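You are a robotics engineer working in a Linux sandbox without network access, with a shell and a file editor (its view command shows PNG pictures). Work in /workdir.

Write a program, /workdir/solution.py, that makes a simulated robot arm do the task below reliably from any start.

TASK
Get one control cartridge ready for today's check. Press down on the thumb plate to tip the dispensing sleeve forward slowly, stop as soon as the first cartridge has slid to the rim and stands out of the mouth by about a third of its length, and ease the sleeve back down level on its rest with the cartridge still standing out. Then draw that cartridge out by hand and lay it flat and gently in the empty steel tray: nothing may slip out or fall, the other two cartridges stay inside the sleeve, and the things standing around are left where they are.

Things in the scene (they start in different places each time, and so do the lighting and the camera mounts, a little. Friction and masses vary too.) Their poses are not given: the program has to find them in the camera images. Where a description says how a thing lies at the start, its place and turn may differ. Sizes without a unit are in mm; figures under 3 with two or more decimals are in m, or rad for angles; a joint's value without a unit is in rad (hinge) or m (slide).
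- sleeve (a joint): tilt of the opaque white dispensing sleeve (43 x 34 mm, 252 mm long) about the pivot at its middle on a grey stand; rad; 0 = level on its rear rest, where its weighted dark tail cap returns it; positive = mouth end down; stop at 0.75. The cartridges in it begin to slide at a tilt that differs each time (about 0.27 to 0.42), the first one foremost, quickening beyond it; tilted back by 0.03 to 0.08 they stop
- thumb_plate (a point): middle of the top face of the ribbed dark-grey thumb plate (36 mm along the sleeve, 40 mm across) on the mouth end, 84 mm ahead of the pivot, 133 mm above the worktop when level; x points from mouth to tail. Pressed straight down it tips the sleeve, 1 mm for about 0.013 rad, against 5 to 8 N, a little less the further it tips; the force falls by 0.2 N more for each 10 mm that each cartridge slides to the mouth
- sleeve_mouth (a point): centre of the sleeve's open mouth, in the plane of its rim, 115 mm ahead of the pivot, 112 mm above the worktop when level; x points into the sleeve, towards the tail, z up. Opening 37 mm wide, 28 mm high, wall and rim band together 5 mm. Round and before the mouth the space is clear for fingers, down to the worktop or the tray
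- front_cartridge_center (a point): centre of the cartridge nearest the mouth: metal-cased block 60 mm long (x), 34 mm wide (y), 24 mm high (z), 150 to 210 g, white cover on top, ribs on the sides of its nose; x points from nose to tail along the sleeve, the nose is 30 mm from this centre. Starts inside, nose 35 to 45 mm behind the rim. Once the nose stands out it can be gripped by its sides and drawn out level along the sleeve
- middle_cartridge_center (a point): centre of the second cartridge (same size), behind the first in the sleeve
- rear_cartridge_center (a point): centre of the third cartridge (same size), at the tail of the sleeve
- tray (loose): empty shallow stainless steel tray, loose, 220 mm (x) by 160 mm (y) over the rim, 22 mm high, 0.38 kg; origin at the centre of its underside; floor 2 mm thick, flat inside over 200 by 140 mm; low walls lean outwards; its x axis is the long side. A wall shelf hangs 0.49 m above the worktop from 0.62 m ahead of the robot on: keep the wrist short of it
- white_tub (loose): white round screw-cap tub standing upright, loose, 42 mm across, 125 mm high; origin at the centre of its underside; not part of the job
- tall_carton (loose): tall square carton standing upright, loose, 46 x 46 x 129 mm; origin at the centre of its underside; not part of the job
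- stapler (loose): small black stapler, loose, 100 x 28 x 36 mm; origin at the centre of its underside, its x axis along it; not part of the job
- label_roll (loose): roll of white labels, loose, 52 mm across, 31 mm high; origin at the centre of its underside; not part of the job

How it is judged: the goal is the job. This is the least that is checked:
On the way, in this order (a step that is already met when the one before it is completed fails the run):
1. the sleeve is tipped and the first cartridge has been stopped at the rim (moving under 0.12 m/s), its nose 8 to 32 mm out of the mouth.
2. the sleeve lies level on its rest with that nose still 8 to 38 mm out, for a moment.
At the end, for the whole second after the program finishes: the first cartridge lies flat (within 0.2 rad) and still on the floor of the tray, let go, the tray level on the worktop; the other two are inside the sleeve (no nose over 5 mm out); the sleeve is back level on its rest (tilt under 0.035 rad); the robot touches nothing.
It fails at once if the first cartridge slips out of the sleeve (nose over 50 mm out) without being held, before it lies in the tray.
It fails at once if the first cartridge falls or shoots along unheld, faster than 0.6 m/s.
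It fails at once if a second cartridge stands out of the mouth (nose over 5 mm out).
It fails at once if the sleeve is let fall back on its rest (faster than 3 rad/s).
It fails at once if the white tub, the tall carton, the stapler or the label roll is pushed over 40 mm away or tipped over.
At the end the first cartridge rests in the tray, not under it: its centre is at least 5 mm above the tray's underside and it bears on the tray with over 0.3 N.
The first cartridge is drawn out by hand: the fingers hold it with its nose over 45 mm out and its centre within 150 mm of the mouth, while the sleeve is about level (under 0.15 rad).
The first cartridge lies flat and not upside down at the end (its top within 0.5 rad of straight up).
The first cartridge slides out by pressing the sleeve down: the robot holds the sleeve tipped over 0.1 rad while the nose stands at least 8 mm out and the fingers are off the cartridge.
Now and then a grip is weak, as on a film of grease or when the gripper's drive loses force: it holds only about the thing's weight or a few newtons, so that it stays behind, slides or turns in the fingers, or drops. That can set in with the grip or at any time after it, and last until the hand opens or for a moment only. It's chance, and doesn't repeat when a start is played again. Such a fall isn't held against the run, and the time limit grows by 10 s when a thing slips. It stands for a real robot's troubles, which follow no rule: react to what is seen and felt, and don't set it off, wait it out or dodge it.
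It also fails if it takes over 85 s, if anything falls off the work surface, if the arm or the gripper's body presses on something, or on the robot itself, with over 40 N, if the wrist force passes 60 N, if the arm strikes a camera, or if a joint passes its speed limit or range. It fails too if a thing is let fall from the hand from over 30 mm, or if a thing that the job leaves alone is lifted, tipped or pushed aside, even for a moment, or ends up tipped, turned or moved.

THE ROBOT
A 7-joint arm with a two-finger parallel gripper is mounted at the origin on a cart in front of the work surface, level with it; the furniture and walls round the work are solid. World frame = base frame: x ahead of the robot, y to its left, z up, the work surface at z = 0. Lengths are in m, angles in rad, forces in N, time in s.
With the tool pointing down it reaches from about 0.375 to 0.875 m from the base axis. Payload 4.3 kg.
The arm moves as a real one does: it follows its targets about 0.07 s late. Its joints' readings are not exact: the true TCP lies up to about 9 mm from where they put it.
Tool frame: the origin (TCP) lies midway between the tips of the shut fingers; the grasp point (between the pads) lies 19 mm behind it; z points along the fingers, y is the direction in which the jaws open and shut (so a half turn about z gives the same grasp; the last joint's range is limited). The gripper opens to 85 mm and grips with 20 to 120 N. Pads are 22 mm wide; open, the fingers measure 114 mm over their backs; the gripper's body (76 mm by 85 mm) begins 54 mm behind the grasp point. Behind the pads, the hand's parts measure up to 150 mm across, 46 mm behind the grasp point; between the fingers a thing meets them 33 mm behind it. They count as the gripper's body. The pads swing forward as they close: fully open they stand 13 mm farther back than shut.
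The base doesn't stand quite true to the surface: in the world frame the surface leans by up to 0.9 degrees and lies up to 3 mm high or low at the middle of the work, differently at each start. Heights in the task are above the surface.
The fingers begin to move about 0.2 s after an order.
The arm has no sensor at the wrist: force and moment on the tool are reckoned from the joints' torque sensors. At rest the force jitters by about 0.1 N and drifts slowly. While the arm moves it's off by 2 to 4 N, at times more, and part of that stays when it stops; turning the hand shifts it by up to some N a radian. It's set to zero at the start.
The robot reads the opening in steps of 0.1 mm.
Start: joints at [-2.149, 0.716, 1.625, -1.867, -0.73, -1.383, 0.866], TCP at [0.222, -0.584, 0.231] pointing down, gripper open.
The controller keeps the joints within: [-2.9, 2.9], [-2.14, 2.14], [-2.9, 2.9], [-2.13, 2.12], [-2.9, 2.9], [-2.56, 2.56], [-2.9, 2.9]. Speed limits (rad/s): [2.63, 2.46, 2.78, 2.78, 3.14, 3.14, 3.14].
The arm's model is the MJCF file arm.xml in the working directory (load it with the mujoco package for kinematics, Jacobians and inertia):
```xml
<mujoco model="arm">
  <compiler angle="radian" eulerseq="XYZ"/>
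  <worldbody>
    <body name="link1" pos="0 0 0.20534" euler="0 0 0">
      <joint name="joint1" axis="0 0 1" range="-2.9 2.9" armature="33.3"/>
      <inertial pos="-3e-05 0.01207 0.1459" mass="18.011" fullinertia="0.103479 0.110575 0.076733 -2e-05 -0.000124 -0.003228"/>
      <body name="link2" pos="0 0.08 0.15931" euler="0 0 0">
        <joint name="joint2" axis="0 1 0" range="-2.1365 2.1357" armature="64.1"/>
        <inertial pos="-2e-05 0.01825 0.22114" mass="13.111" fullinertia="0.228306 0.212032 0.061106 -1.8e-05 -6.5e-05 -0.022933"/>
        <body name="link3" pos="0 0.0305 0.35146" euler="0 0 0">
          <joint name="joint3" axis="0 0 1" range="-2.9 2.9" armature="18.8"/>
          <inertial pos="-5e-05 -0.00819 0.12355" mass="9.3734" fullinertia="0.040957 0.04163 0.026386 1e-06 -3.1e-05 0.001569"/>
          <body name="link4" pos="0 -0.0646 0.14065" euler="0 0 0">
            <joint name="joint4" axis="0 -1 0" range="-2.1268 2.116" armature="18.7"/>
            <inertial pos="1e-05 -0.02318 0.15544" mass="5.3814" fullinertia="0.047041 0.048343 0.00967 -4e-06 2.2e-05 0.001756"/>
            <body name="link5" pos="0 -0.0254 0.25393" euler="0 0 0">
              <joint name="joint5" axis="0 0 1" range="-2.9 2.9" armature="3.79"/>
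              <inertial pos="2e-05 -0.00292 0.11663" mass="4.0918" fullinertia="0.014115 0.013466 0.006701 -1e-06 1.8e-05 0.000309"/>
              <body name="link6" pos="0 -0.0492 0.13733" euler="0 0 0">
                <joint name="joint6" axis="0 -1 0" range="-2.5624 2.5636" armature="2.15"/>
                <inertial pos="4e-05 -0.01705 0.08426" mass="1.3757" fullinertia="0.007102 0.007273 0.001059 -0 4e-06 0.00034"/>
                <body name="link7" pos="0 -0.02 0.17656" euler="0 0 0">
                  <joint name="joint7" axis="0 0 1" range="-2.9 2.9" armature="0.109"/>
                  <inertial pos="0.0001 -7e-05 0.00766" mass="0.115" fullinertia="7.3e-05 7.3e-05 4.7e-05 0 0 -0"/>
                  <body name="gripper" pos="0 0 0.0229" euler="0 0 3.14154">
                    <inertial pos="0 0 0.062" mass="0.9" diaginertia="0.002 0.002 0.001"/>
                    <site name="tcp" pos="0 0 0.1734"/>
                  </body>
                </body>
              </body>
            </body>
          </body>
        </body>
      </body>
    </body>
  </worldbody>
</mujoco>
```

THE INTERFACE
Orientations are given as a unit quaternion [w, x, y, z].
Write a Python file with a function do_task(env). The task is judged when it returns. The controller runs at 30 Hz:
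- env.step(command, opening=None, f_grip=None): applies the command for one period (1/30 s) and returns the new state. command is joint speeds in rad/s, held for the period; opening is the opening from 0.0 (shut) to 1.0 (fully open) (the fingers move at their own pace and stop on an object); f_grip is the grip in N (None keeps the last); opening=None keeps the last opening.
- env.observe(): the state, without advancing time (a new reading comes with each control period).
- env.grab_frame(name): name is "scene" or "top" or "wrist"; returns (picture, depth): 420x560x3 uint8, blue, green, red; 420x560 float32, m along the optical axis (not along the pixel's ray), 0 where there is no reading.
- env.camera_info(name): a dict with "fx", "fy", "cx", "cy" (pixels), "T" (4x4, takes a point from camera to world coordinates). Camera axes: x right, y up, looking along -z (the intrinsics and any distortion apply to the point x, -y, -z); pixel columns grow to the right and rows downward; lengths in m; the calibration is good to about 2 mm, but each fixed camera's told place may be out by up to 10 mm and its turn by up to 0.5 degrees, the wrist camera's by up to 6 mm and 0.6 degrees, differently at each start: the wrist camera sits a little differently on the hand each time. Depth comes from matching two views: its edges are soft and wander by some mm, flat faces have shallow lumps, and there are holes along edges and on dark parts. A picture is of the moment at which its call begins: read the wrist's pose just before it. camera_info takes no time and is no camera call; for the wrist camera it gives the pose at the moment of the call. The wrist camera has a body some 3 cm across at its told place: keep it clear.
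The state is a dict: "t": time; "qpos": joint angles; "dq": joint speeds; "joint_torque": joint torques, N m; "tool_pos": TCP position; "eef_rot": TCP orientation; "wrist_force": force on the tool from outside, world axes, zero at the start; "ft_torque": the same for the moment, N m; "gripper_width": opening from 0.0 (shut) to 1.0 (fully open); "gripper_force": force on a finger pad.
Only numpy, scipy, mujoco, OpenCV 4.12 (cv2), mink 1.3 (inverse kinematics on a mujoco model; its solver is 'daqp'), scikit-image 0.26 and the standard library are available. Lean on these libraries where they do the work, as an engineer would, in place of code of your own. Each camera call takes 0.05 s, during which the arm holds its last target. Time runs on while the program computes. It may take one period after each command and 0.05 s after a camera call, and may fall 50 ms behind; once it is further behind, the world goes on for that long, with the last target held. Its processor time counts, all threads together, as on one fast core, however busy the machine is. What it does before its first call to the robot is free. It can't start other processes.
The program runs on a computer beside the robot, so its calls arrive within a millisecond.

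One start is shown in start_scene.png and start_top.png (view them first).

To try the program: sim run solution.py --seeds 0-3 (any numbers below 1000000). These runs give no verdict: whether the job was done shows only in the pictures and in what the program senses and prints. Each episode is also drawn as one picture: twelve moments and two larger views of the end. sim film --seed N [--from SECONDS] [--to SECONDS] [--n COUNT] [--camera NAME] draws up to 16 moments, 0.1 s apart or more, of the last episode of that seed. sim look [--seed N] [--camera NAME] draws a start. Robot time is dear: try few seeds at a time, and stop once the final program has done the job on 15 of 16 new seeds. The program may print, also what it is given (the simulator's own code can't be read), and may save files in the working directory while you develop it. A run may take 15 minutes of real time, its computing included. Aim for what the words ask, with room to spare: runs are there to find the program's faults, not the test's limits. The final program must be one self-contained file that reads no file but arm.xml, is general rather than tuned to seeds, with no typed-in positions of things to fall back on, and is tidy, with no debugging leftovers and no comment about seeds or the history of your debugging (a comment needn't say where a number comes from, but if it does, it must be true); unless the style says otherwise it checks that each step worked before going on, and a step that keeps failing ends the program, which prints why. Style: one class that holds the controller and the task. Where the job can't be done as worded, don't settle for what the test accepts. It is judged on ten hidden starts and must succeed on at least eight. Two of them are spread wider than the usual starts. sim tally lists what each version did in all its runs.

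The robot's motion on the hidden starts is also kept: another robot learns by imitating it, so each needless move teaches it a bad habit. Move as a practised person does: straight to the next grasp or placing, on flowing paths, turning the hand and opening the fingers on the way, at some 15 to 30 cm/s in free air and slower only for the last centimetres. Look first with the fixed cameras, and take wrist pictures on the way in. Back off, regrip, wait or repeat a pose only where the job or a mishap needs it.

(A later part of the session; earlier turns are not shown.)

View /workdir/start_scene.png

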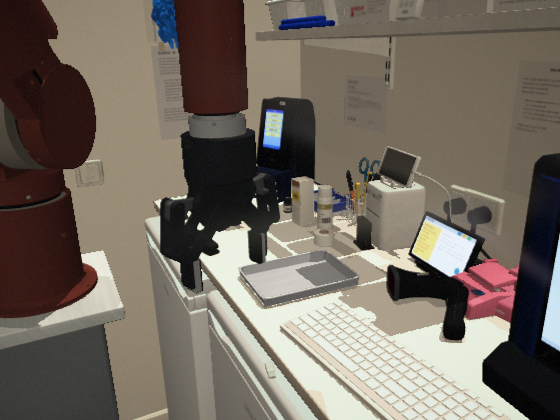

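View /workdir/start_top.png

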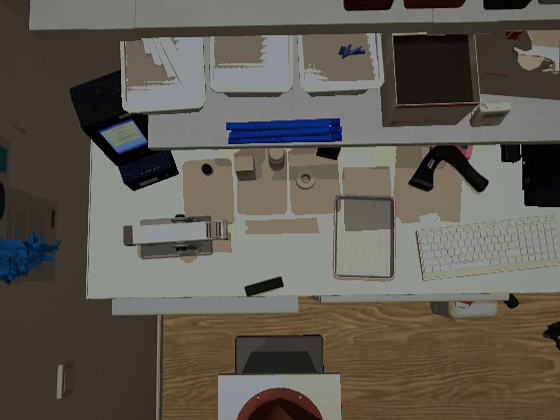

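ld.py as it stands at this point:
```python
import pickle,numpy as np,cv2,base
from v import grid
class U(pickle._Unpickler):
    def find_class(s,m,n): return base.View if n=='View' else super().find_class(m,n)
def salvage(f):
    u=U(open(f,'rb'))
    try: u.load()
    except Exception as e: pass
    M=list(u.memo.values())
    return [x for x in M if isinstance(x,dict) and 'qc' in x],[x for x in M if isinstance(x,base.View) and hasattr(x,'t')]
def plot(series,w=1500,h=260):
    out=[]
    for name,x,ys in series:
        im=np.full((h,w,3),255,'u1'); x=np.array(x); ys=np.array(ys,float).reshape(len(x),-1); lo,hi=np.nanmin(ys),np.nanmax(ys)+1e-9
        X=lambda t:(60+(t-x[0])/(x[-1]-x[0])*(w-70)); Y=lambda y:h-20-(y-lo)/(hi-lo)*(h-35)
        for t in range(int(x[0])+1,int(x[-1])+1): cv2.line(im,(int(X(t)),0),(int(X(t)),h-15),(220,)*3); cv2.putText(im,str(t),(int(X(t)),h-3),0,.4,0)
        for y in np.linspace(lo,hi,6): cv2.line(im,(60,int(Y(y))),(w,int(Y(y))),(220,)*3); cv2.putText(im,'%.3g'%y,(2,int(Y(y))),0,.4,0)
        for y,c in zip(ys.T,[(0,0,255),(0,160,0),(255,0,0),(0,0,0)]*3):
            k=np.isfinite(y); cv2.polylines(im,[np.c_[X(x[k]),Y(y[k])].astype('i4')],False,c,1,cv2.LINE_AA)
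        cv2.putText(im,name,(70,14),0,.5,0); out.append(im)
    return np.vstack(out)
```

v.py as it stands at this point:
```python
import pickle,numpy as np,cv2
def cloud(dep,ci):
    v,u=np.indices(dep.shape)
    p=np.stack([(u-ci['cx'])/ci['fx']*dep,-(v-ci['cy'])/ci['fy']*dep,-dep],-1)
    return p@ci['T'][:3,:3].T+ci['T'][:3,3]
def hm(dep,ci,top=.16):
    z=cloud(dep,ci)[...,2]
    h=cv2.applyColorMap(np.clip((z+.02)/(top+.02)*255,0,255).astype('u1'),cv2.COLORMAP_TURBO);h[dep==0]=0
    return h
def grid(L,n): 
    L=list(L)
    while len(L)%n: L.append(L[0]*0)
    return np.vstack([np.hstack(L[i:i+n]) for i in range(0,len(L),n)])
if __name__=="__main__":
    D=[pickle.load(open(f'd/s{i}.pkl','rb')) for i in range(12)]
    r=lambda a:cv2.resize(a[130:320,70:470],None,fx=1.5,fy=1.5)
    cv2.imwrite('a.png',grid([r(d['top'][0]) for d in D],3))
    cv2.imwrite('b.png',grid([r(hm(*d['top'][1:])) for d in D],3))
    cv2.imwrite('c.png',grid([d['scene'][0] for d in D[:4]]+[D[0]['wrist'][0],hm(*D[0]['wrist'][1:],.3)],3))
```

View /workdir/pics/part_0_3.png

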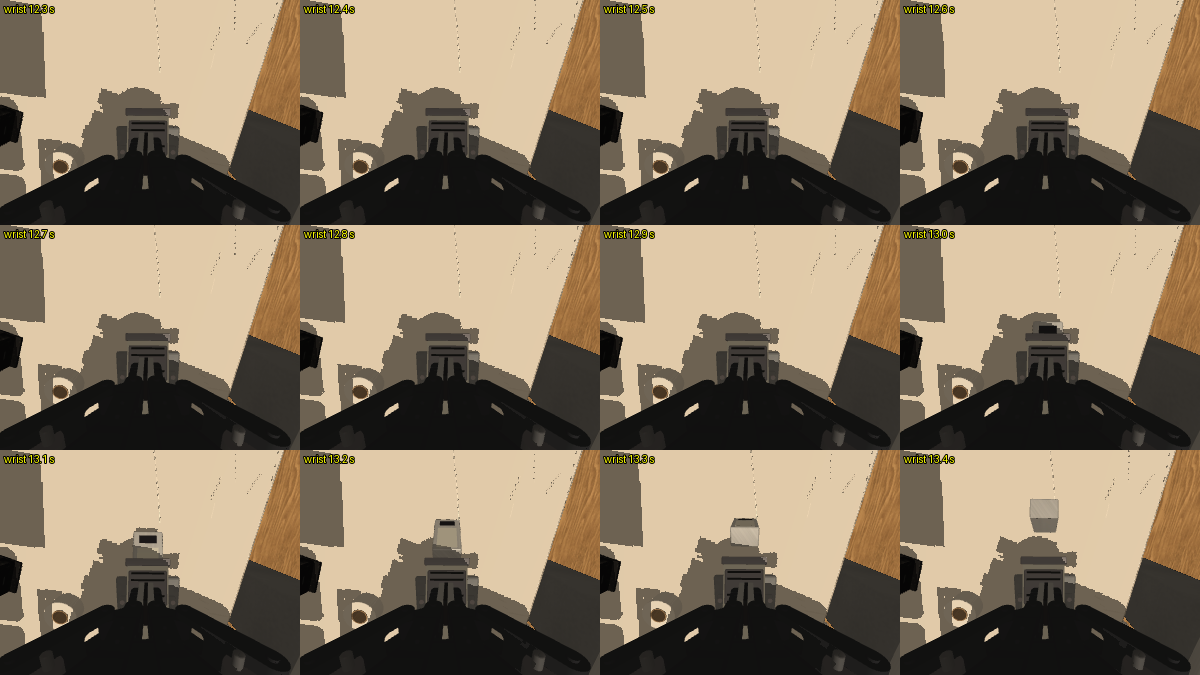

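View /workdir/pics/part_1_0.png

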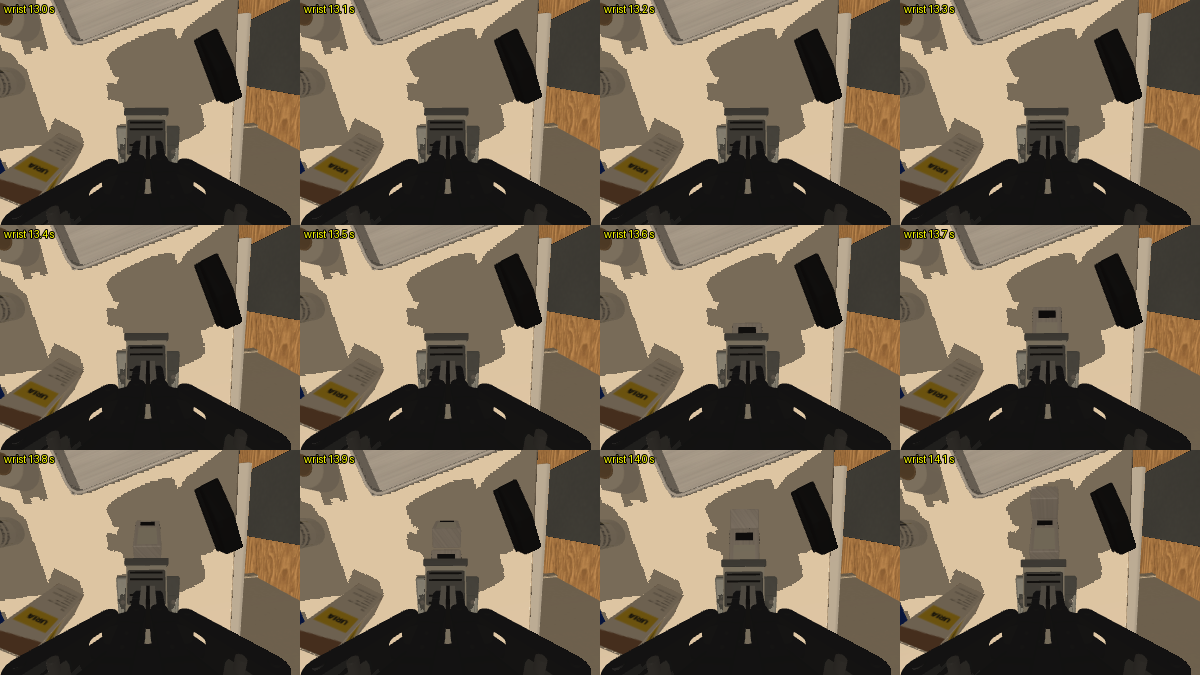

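```bash
cd /workdir; python - <<'E'
from ld import *
from v import *
for i in range(0,12,2):
    d=pickle.load(open(f'd/s{i}.pkl','rb'))
    r=[]
    for n in('top','scene'):
        P=cloud(*d[n][1:])[d[n][1]>0]; S=P[(P[:,2]>.47)&(P[:,2]<.54)&(P[:,0]>.5)&(abs(P[:,1]+.1)<.25)]
        e=np.percentile(S[:,0],1); r+=[e,*np.percentile(S[S[:,0]<e+.01,2],[5,50,95])]
    print(np.round(r,3))
d=pickle.load(open(f'd/s1.pkl','rb'))
P=np.vstack([cloud(*d[n][1:])[d[n][1]>0] for n in('top','scene')]); P=P[(P[:,2]<.46)&(P[:,2]>-.05)]; P=P[np.argsort(P[:,2])]
im=np.zeros((900,1600,3),'u1'); col=cv2.applyColorMap(np.clip(P[:,2]/.46*255,0,255).astype('u1')[:,None],cv2.COLORMAP_TURBO)[:,0]
for p,c in zip(P,col): cv2.circle(im,(int(600-p[1]*1000),int(1000-p[0]*1000)),2,c.tolist(),-1)
for y in range(-9,7): cv2.line(im,(600-y*100,0),(600-y*100,900),(200,)*3);cv2.putText(im,str(y/10),(600-y*100,890),0,.5,(255,)*3)
for x in range(1,10): cv2.line(im,(0,1000-x*100),(1600,1000-x*100),(200,)*3);cv2.putText(im,str(x/10),(0,1000-x*100),0,.5,(255,)*3)
cv2.imwrite('a.png',im)
# link sizes
import mujoco
m=mujoco.MjModel.from_xml_path('arm.xml');dd=mujoco.MjData(m)
L,V=salvage('d/e13736.pkl');v=V[4];dd.qpos=v.st['qpos'];mujoco.mj_kinematics(m,dd);P=v.cloud().reshape(-1,3)
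Q=(P-dd.xpos[6])@dd.xmat[6].reshape(3,3);Q=Q[np.linalg.norm(Q,axis=1)<.4]
for y in np.arange(-.08,.14,.01):
    k=(abs(Q[:,1]-y)<.005)&(np.hypot(Q[:,0],Q[:,2])<.07)
    if k.sum()>3: print('j6 y',y.round(2),k.sum(),np.percentile(np.hypot(Q[k,0],Q[k,2]),[50,90]).round(3))
for b in (5,4):
  Q=(P-dd.xpos[b])@dd.xmat[b].reshape(3,3)
  for z in np.arange(0,.25 if b==4 else .1,.04):
    k=(abs(Q[:,2]-z)<.005)&(np.hypot(Q[:,0],Q[:,1])<.13)
    if k.sum()>3: print(b,z,Q[k,:2].min(0).round(3),Q[k,:2].max(0).round(3))
cv2.imwrite('b.png',cv2.resize(v.bgr,None,fx=2,fy=2))
from scipy.spatial.transform import Rotation as Ro
v=V[1];R=Ro.from_quat(v.st['eef_rot'],scalar_first=True).as_matrix();print(R.T@(v.p-v.st['tool_pos']),R.T@v.R)
g=lambda k:np.array([l[k] for l in L]); t=g('t'); k=(t>13.4)&(t<14.4); print(np.c_[t,g('cmd')*1e3,g('tool_pos')*1e3][k].round(2))
E
```

View /workdir/a.png

View /workdir/b.png

```text
[0.627 0.497 0.524 0.538 0.621 0.509 0.519 0.536]
[0.628 0.496 0.521 0.537 0.611 0.497 0.509 0.529]
[0.621 0.49  0.51  0.527 0.614 0.505 0.514 0.528]
[0.626 0.499 0.524 0.538 0.62  0.509 0.518 0.535]
[0.626 0.495 0.519 0.535 0.623 0.5   0.509 0.525]
[0.627 0.494 0.518 0.534 0.624 0.508 0.518 0.535]
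j6 y -0.06 65 [0.063 0.069]
j6 y -0.05 224 [0.039 0.062]
j6 y -0.04 1164 [0.038 0.053]
j6 y -0.03 158 [0.053 0.062]
j6 y -0.02 119 [0.05  0.062]
j6 y -0.01 127 [0.047 0.058]
j6 y -0.0 142 [0.05  0.059]
j6 y 0.01 119 [0.05  0.059]
j6 y 0.02 221 [0.055 0.068]
j6 y 0.03 155 [0.055 0.067]
j6 y 0.04 69 [0.054 0.062]
j6 y 0.05 43 [0.052 0.059]
j6 y 0.06 40 [0.05  0.057]
j6 y 0.07 45 [0.049 0.056]
j6 y 0.08 49 [0.048 0.055]
j6 y 0.09 47 [0.048 0.052]
j6 y 0.1 30 [0.045 0.05 ]
j6 y 0.11 24 [0.045 0.05 ]
j6 y 0.12 12 [0.042 0.046]
j6 y 0.13 12 [0.039 0.049]
j6 y 0.14 4 [0.039 0.039]
5 0.0 [ 0.025 -0.038] [0.04  0.011]
5 0.04 [-0.016 -0.054] [0.03  0.067]
5 0.08 [-0.058 -0.092] [0.03  0.056]
4 0.24 [ 0.036 -0.052] [ 0.045 -0.015]
[ 0.07104432  0.00456358 -0.14393092] [[-5.24456990e-04  9.60702473e-01  2.77579688e-01]
 [ 9.99999854e-01  4.68236820e-04  2.68826021e-04]
 [ 1.28288793e-04  2.77579788e-01 -9.60702579e-01]]
[[ 13.48 480.85  83.73 104.43 480.83  85.22 105.06]
 [ 13.57 480.85  83.76 104.26 480.84  85.22 104.88]
 [ 13.65 480.85  83.79 104.09 480.85  85.22 104.69]
 [ 13.73 480.81  83.42 106.66 480.83  85.33 104.47]
 [ 13.82 480.79  83.14 109.24 480.91  85.32 104.58]
 [ 13.9  480.76  82.93 111.83 480.12  84.59 105.94]
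 [ 13.98 480.75  82.8  114.43 478.32  83.38 108.77]
 [ 14.07 480.75  82.77 115.29 477.59  82.63 112.23]
 [ 14.15 480.75  82.76 116.16 478.45  82.6  115.06]
 [ 14.23 480.75  82.75 117.02 479.74  82.86 116.5 ]
 [ 14.32 480.74  82.75 117.89 480.35  83.   117.08]]
```

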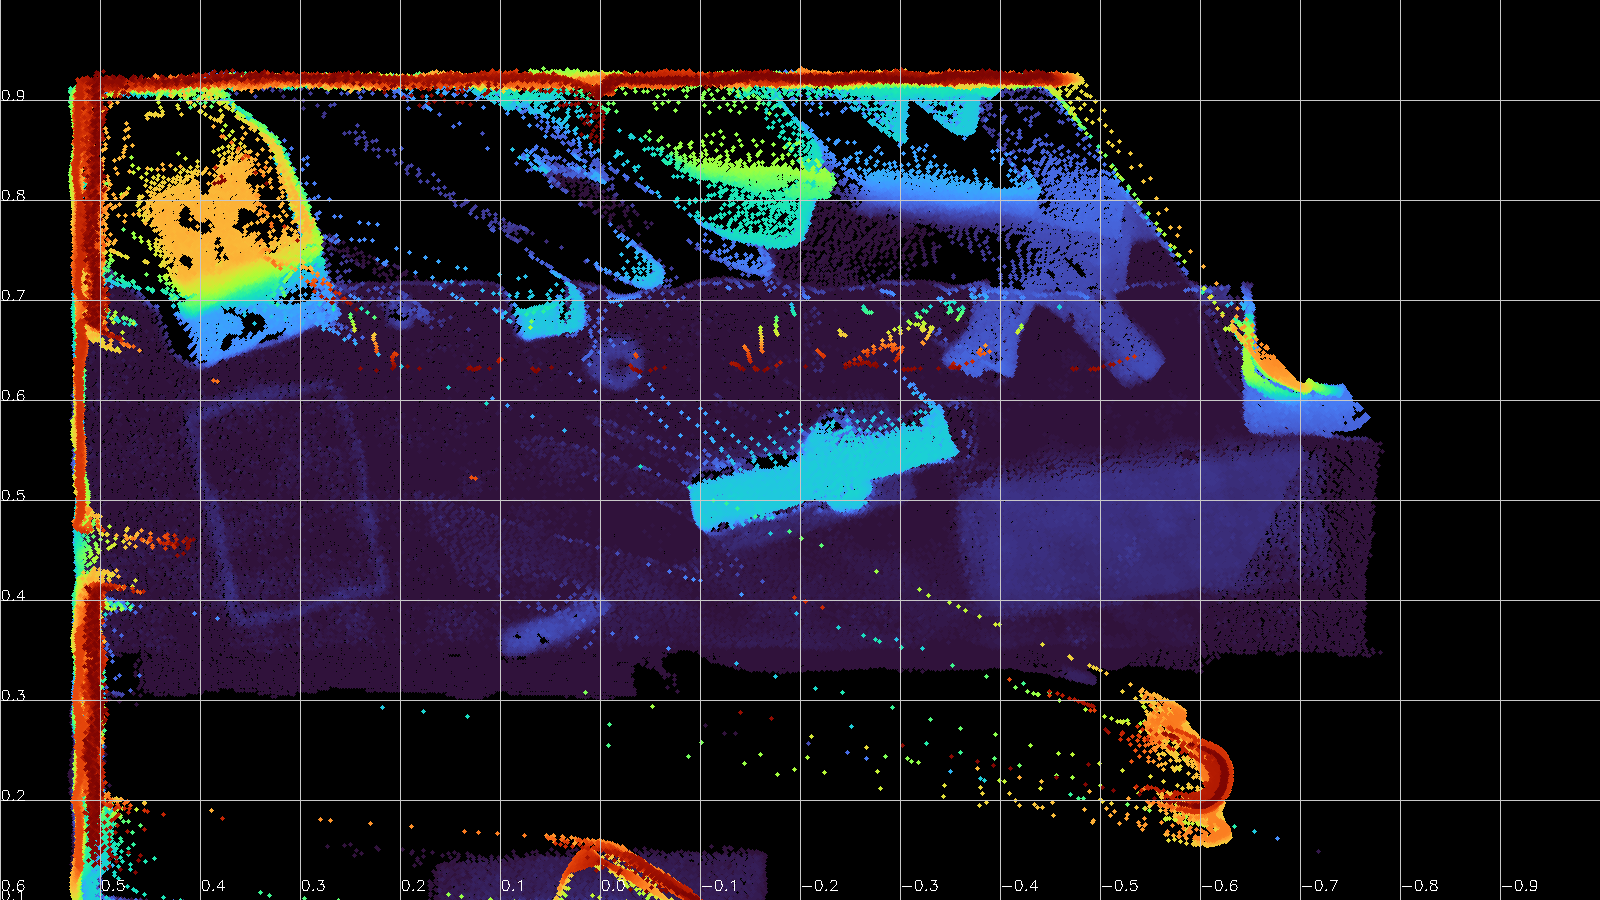

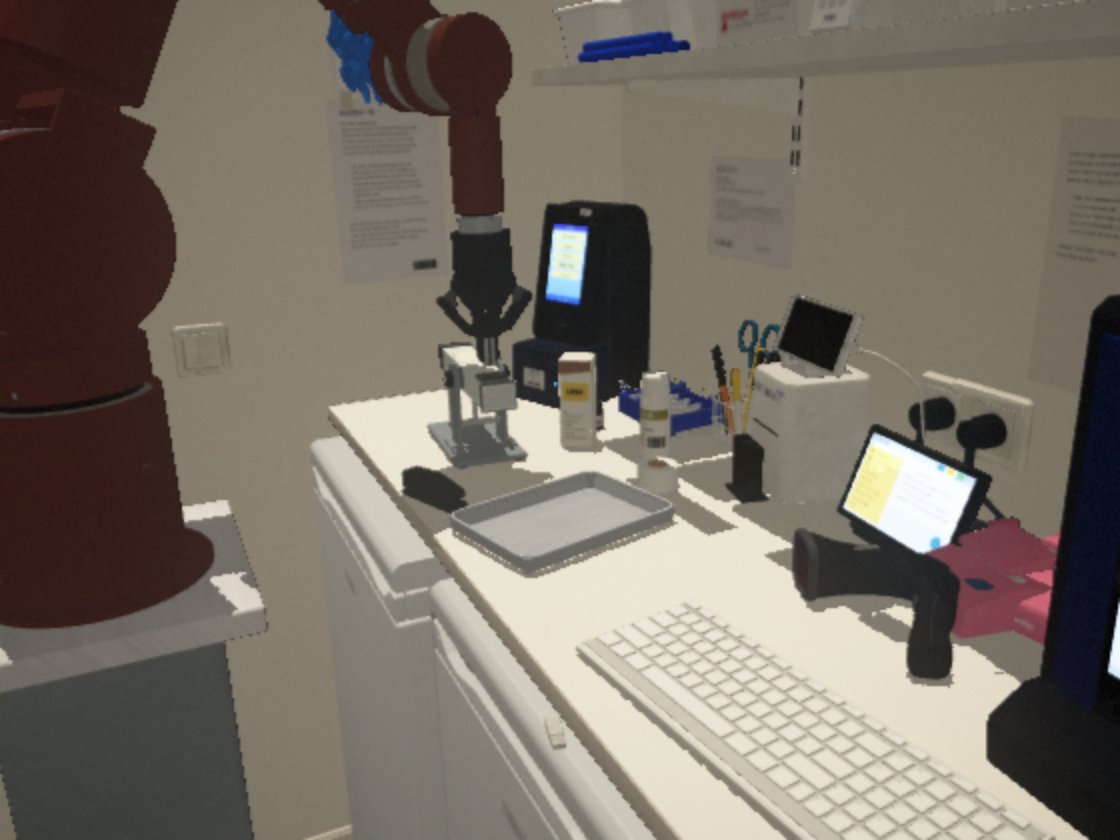

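```bash
cd /workdir; rm d/e*.pkl; cat base.py - > e2.py <<'E'
def hand(az,lean): return turn(az*UP)@turn([0,lean,0])@np.diag([1,-1,-1])
def crop(v):
    v.bgr=v.bgr[110:290,190:370].copy(); v.depth=v.depth[110:290,190:370].copy(); v.k=dict(v.k,cx=v.k['cx']-190,cy=v.k['cy']-110)
def do_task(env):
    s=Base(env); s.survey(); a=s.F[:,0]; az=np.arctan2(a[1],a[0]); R=hand(min(az,-np.pi/2+.1),1.08); e=-.011*R[:,0]
    h=s.o+s.F@PLATE+.05*UP+.03*a
    s.move([h+.05*UP+.08*a,h],R,opening=0.,elbow=0.,end=.05)
    v=s.look('wrist','hover'); d=v.depth.copy(); v.depth[238:]=0; s.coarse(v); v.depth=d
    s.move([s.o+s.F@PLATE+.03*UP+e,s.o+s.F@PLATE+.012*UP+e],speed=.1,end=.02)
    s.look('wrist','near'); s.look('scene','near')
    def at(th): return s.o+s.F@turn([0,th,0])@PLATE+e
    def see():
        v=s.look('wrist','tip'); v.th=th
        L=(v.cloud(3).reshape(-1,3)-s.o)@(s.F@turn([0,th,0])); crop(v)
        k=(L[:,2]>-.005)&(L[:,2]<.008)&(abs(L[:,1])<.010)&(L[:,0]>.06)&(L[:,0]<.16)
        return np.percentile(L[k,0],25)-.115,k.sum()
    try:
        for i in range(24): s.step(s.p-UP*.0005)
        th=0
        while th<.22:
            th+=.2*DT; s.step(at(th))
        N=[]
        while th<.55:
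            th+=.0025; s.step(at(th)); x,n=see(); N.append(n)
            if len(N)>6 and n>np.median(N[-6:-1])+35: break
        print(th,s.st['t'],x,N)
        for i in range(3):
            th-=.04; s.step(at(th))
        for i in range(10): see()
        while th>-.15:
            th-=.3*DT; s.step(at(th))
        s.look('wrist','level')
        s.move([s.p+.02*UP,s.p+.01*UP+.045*a],hand(az,0),opening=.7,speed=.035); s.look('wrist','after')
    finally: s.save('f')
E
sim run e2.py --seeds 0,3
python - <<'E'
from ld import *
D=[pickle.load(open(f'd/s{i}.pkl','rb'))['wrist'][0] for i in range(12)]
cv2.imwrite('c.png',grid([cv2.resize(np.hstack([d[240:340,130:210],d[240:340,340:420]]),None,fx=3.5,fy=3.5) for d in D],3))
L,V=salvage('d/f13736.pkl');L2,V2=salvage('d/f91593.pkl')
cv2.imwrite('a.png',grid([v[i].bgr for v in(V,V2) for i in (2,3,4,-2,-1,1)],3))
cv2.imwrite('b.png',grid([cv2.putText(cv2.resize(v.bgr[:150,25:145],None,fx=1.7,fy=1.7),'%.2f'%v.t,(0,15),0,.5,(0,0,255)) for W in(V,V2) for v in W[-20:-2]],9))
E
```

View /workdir/a.png

View /workdir/b.png

View /workdir/c.png

```text
seed 0: ran (19.59 s, 0.06 s of it while the program computed)
  peaks (forces smoothed over 0.04 s; joint_speed as a share of its limit): {'wrist_N': 9.77, 'joint_speed': 0.48}
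  printed:
    coarse [-0.00398581 -0.0118005   0.00730554]
    0.4841666666666667 14.2167 -0.01813040093530062 [np.int64(55), np.int64(48), np.int64(46), np.int64(49), np.int64(46), np.int64(44), np.int64(44), np.int64(44), np.int64(45), np.int64(42), np.int64(42), np.int64(42), np.int64(40), np.int64(41), np.int64(44), np.int64(40), np.int64(37), np.int64(38), np.int64(33), np.int64(27), np.int64(30), np.int64(29), np.int64(29), np.int64(26), np.int64(28), np.int64(24), np.int64(25), np.int64(24), np.int64(22), np.int64(22), np.int64(22), np.int64(24), np.int64(23), np.int64(22), np.int64(21), np.int64(21), np.int64(21), np.int64(20), np.int64(21), np.int64(21), np.int64(19), np.int64(18), np.int64(13), np.int64(15), np.int64(14), np.int64(5), np.int64(10), np.int64(10), np.int64(8), np.int64(7), np.int64(3), np.int64(3), np.int64(1), np.int64(5), np.int64(3), np.int64(3), np.int64(2), np.int64(1), np.int64(1), np.int64(2), np.int64(4), np.int64(4), np.int64(3), np.int64(4), np.int64(4), np.int64(6), np.int64(8), np.int64(10), np.int64(8), np.int64(7), np.int64(8), np.int64(10), np.int64(11), np.int64(16), np.int64(10), np.int64(11), np.int64(6), np.int64(4), np.int64(7), np.int64(5), np.int64(4), np.int64(9), np.int64(12), np.int64(5), np.int64(12), np.int64(6), np.int64(8), np.int64(9), np.int64(7), np.int64(12), np.int64(5), np.int64(2), np.int64(4), np.int64(9), np.int64(11), np.int64(9), np.int64(7), np.int64(21), np.int64(36), np.int64(21), np.int64(33), np.int64(52), np.int64(83)]
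    tag 13736
seed 3: stopped at 1.57 s: the arm or the gripper's body pressed on something with over 40 N (arm wrist1 on wall_shelving_c0) (1.57 s)
  peaks (forces smoothed over 0.04 s; joint_speed as a share of its limit): {'wrist_N': 4.62, 'joint_speed': 0.42}
seed 0 drawn, picture: /workdir/pics/film_16_0.png
seed 3 drawn, picture: /workdir/pics/film_16_3.png
2 run
Traceback (most recent call last):
  File "<stdin>", line 4, in <module>
  File "/workdir/ld.py", line 6, in salvage
    u=U(open(f,'rb'))
        ~~~~^^^^^^^^
FileNotFoundError: [Errno 2] No such file or directory: 'd/f91593.pkl'
```

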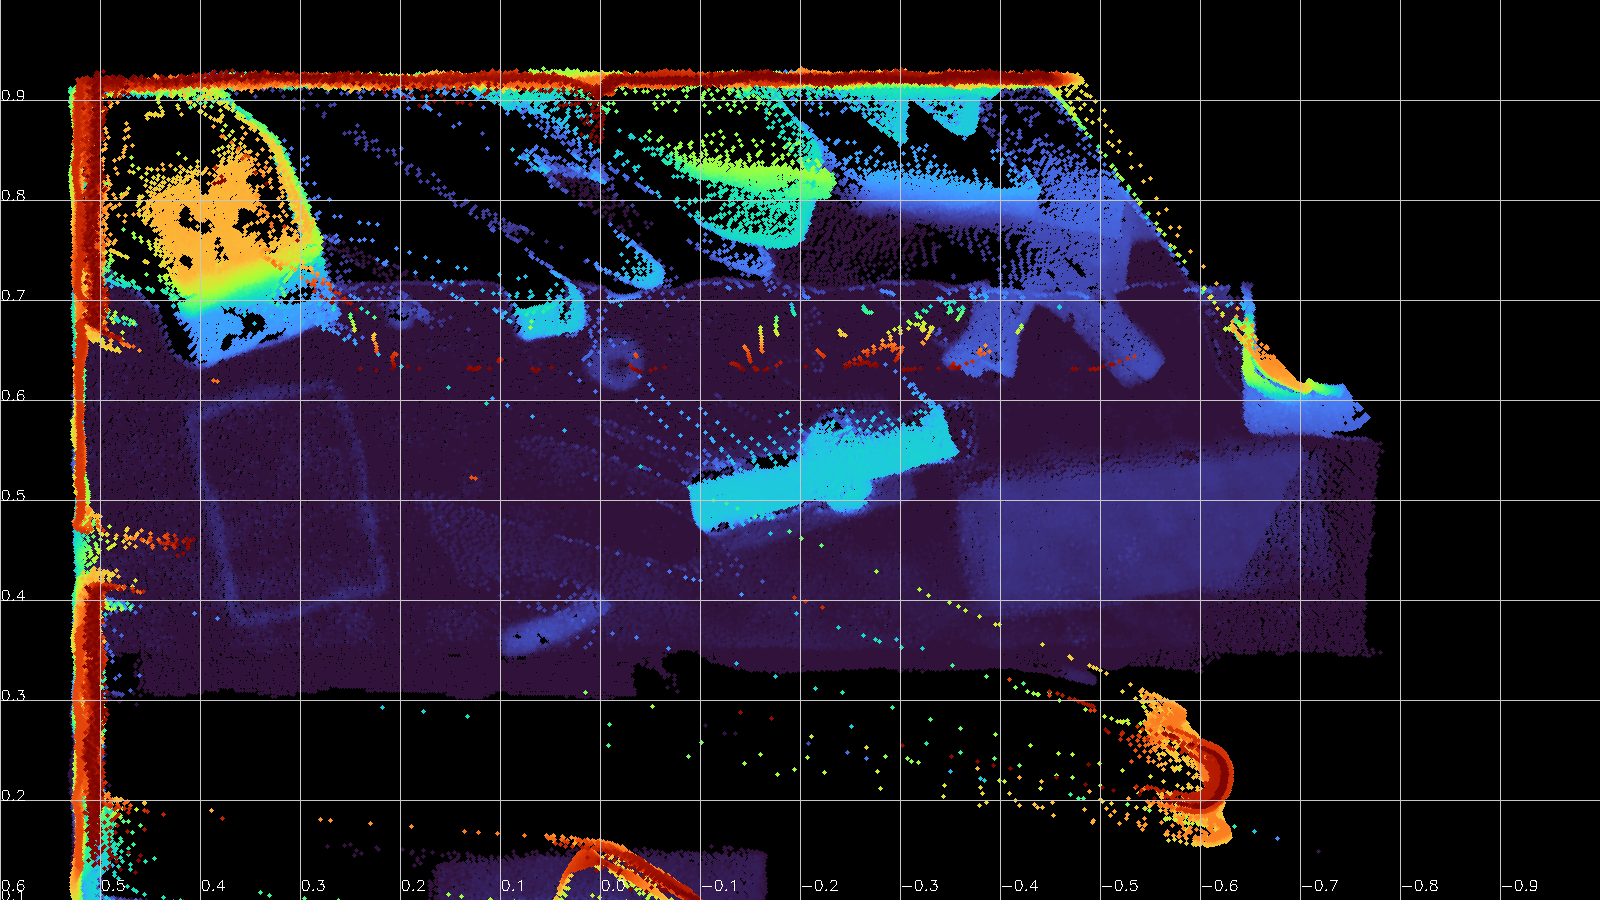

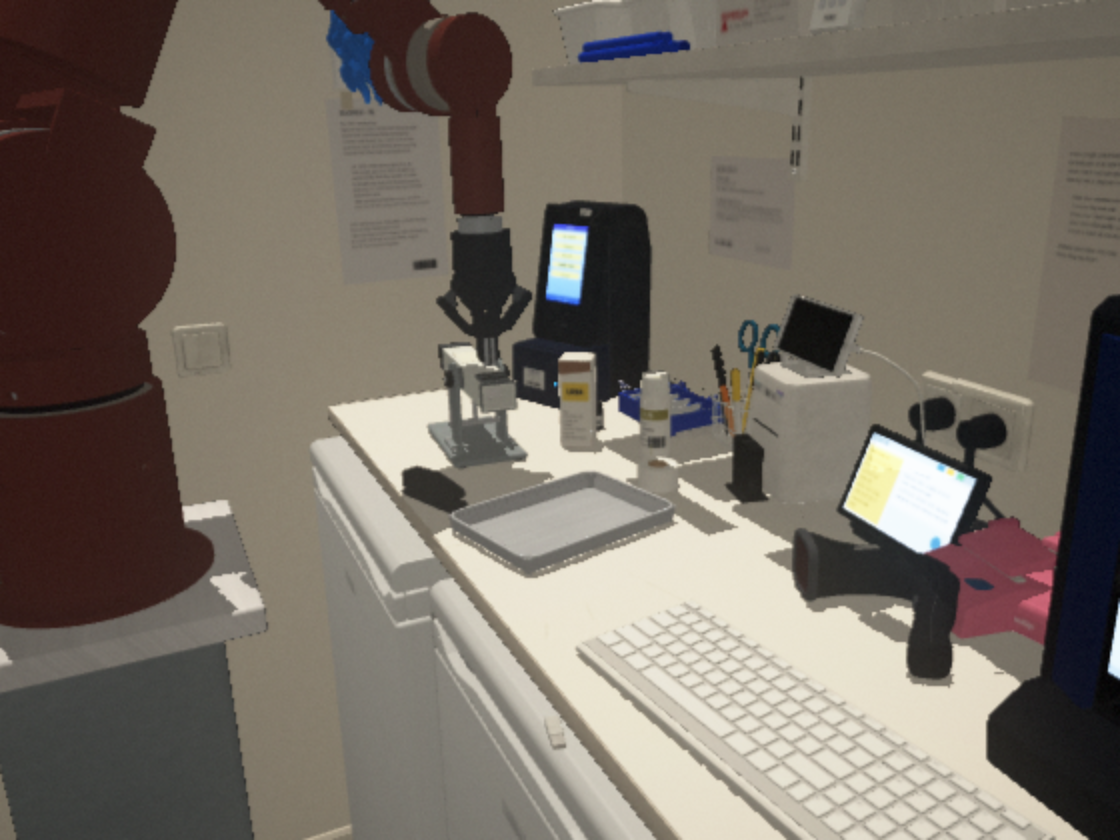

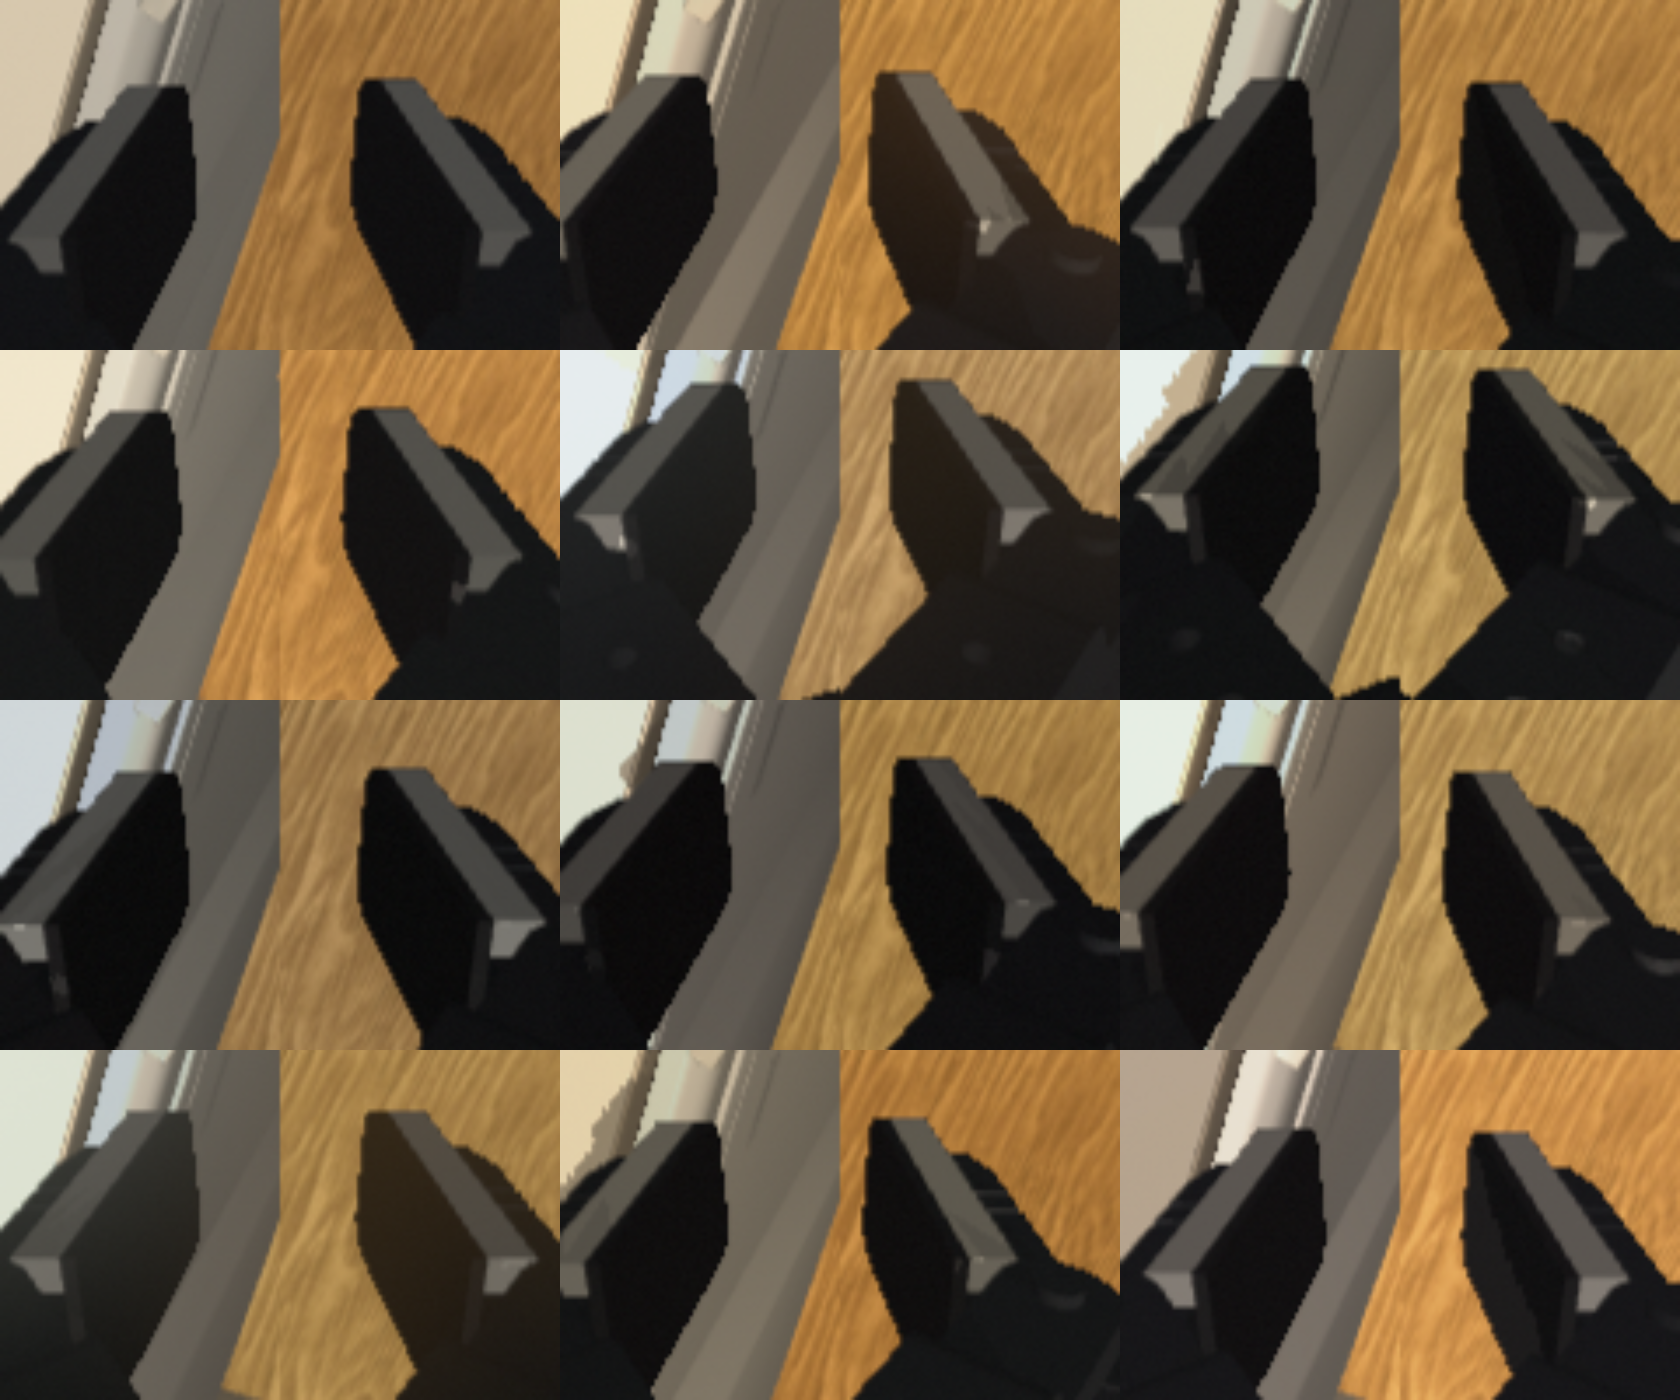

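```bash
cd /workdir; python - <<'E'
from ld import *
L,V=salvage('d/f13736.pkl')
cv2.imwrite('a.png',grid([V[i].bgr for i in (2,3,4,-2,-1,1)],3))
z=lambda a:cv2.resize(a[:150,25:145],None,fx=1.7,fy=1.7)
dm=lambda v:cv2.applyColorMap(np.clip((v.depth-.1)/.1*255,0,255).astype('u1'),cv2.COLORMAP_TURBO)
W=V[-22:-4]
cv2.imwrite('b.png',grid([cv2.putText(z(v.bgr),'%.2f'%v.t,(0,15),0,.5,(0,0,255)) for v in W]+[z(dm(v)) for v in W],9))
g=lambda k:np.array([l[k] for l in L]); t=g('t')
cv2.imwrite('c.png',plot([('F',t,g('wrist_force')),('z',t[t>4],np.c_[g('tool_pos')[:,2],g('cmd')[:,2]][t>4]),('err',t,g('tool_pos')-g('cmd'))]))
for v in V[-16:-2]: print(round(v.t-.05,3),(v.p*1e3).round(1),(v.cmd*1e3).round(1))
E
```

View /workdir/a.png

View /workdir/b.png

View /workdir/c.png

```text
13.967 [463.5 -71.  115. ] [484.4  89.5 109.1]
14.05 [463.5 -71.  114.8] [484.4  89.6 108.9]
14.133 [463.5 -70.9 114.6] [484.4  89.6 108.7]
14.217 [463.5 -70.9 114.3] [484.4  89.7 108.5]
14.367 [463.6 -71.1 114.6] [484.2  87.8 118.7]
14.417 [464.1 -71.5 117. ] [484.2  87.8 118.7]
14.467 [465.1 -72.  120.5] [484.2  87.8 118.7]
14.517 [465.8 -72.4 123.4] [484.2  87.8 118.7]
14.567 [466.1 -72.6 125.1] [484.2  87.8 118.7]
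14.617 [466.2 -72.8 125.5] [484.2  87.8 118.7]
14.667 [466.2 -72.8 125.5] [484.2  87.8 118.7]
14.717 [466.1 -72.8 125.5] [484.2  87.8 118.7]
14.767 [466.1 -72.8 125.5] [484.2  87.8 118.7]
14.817 [465.9 -72.8 125.4] [484.2  87.8 118.7]
```

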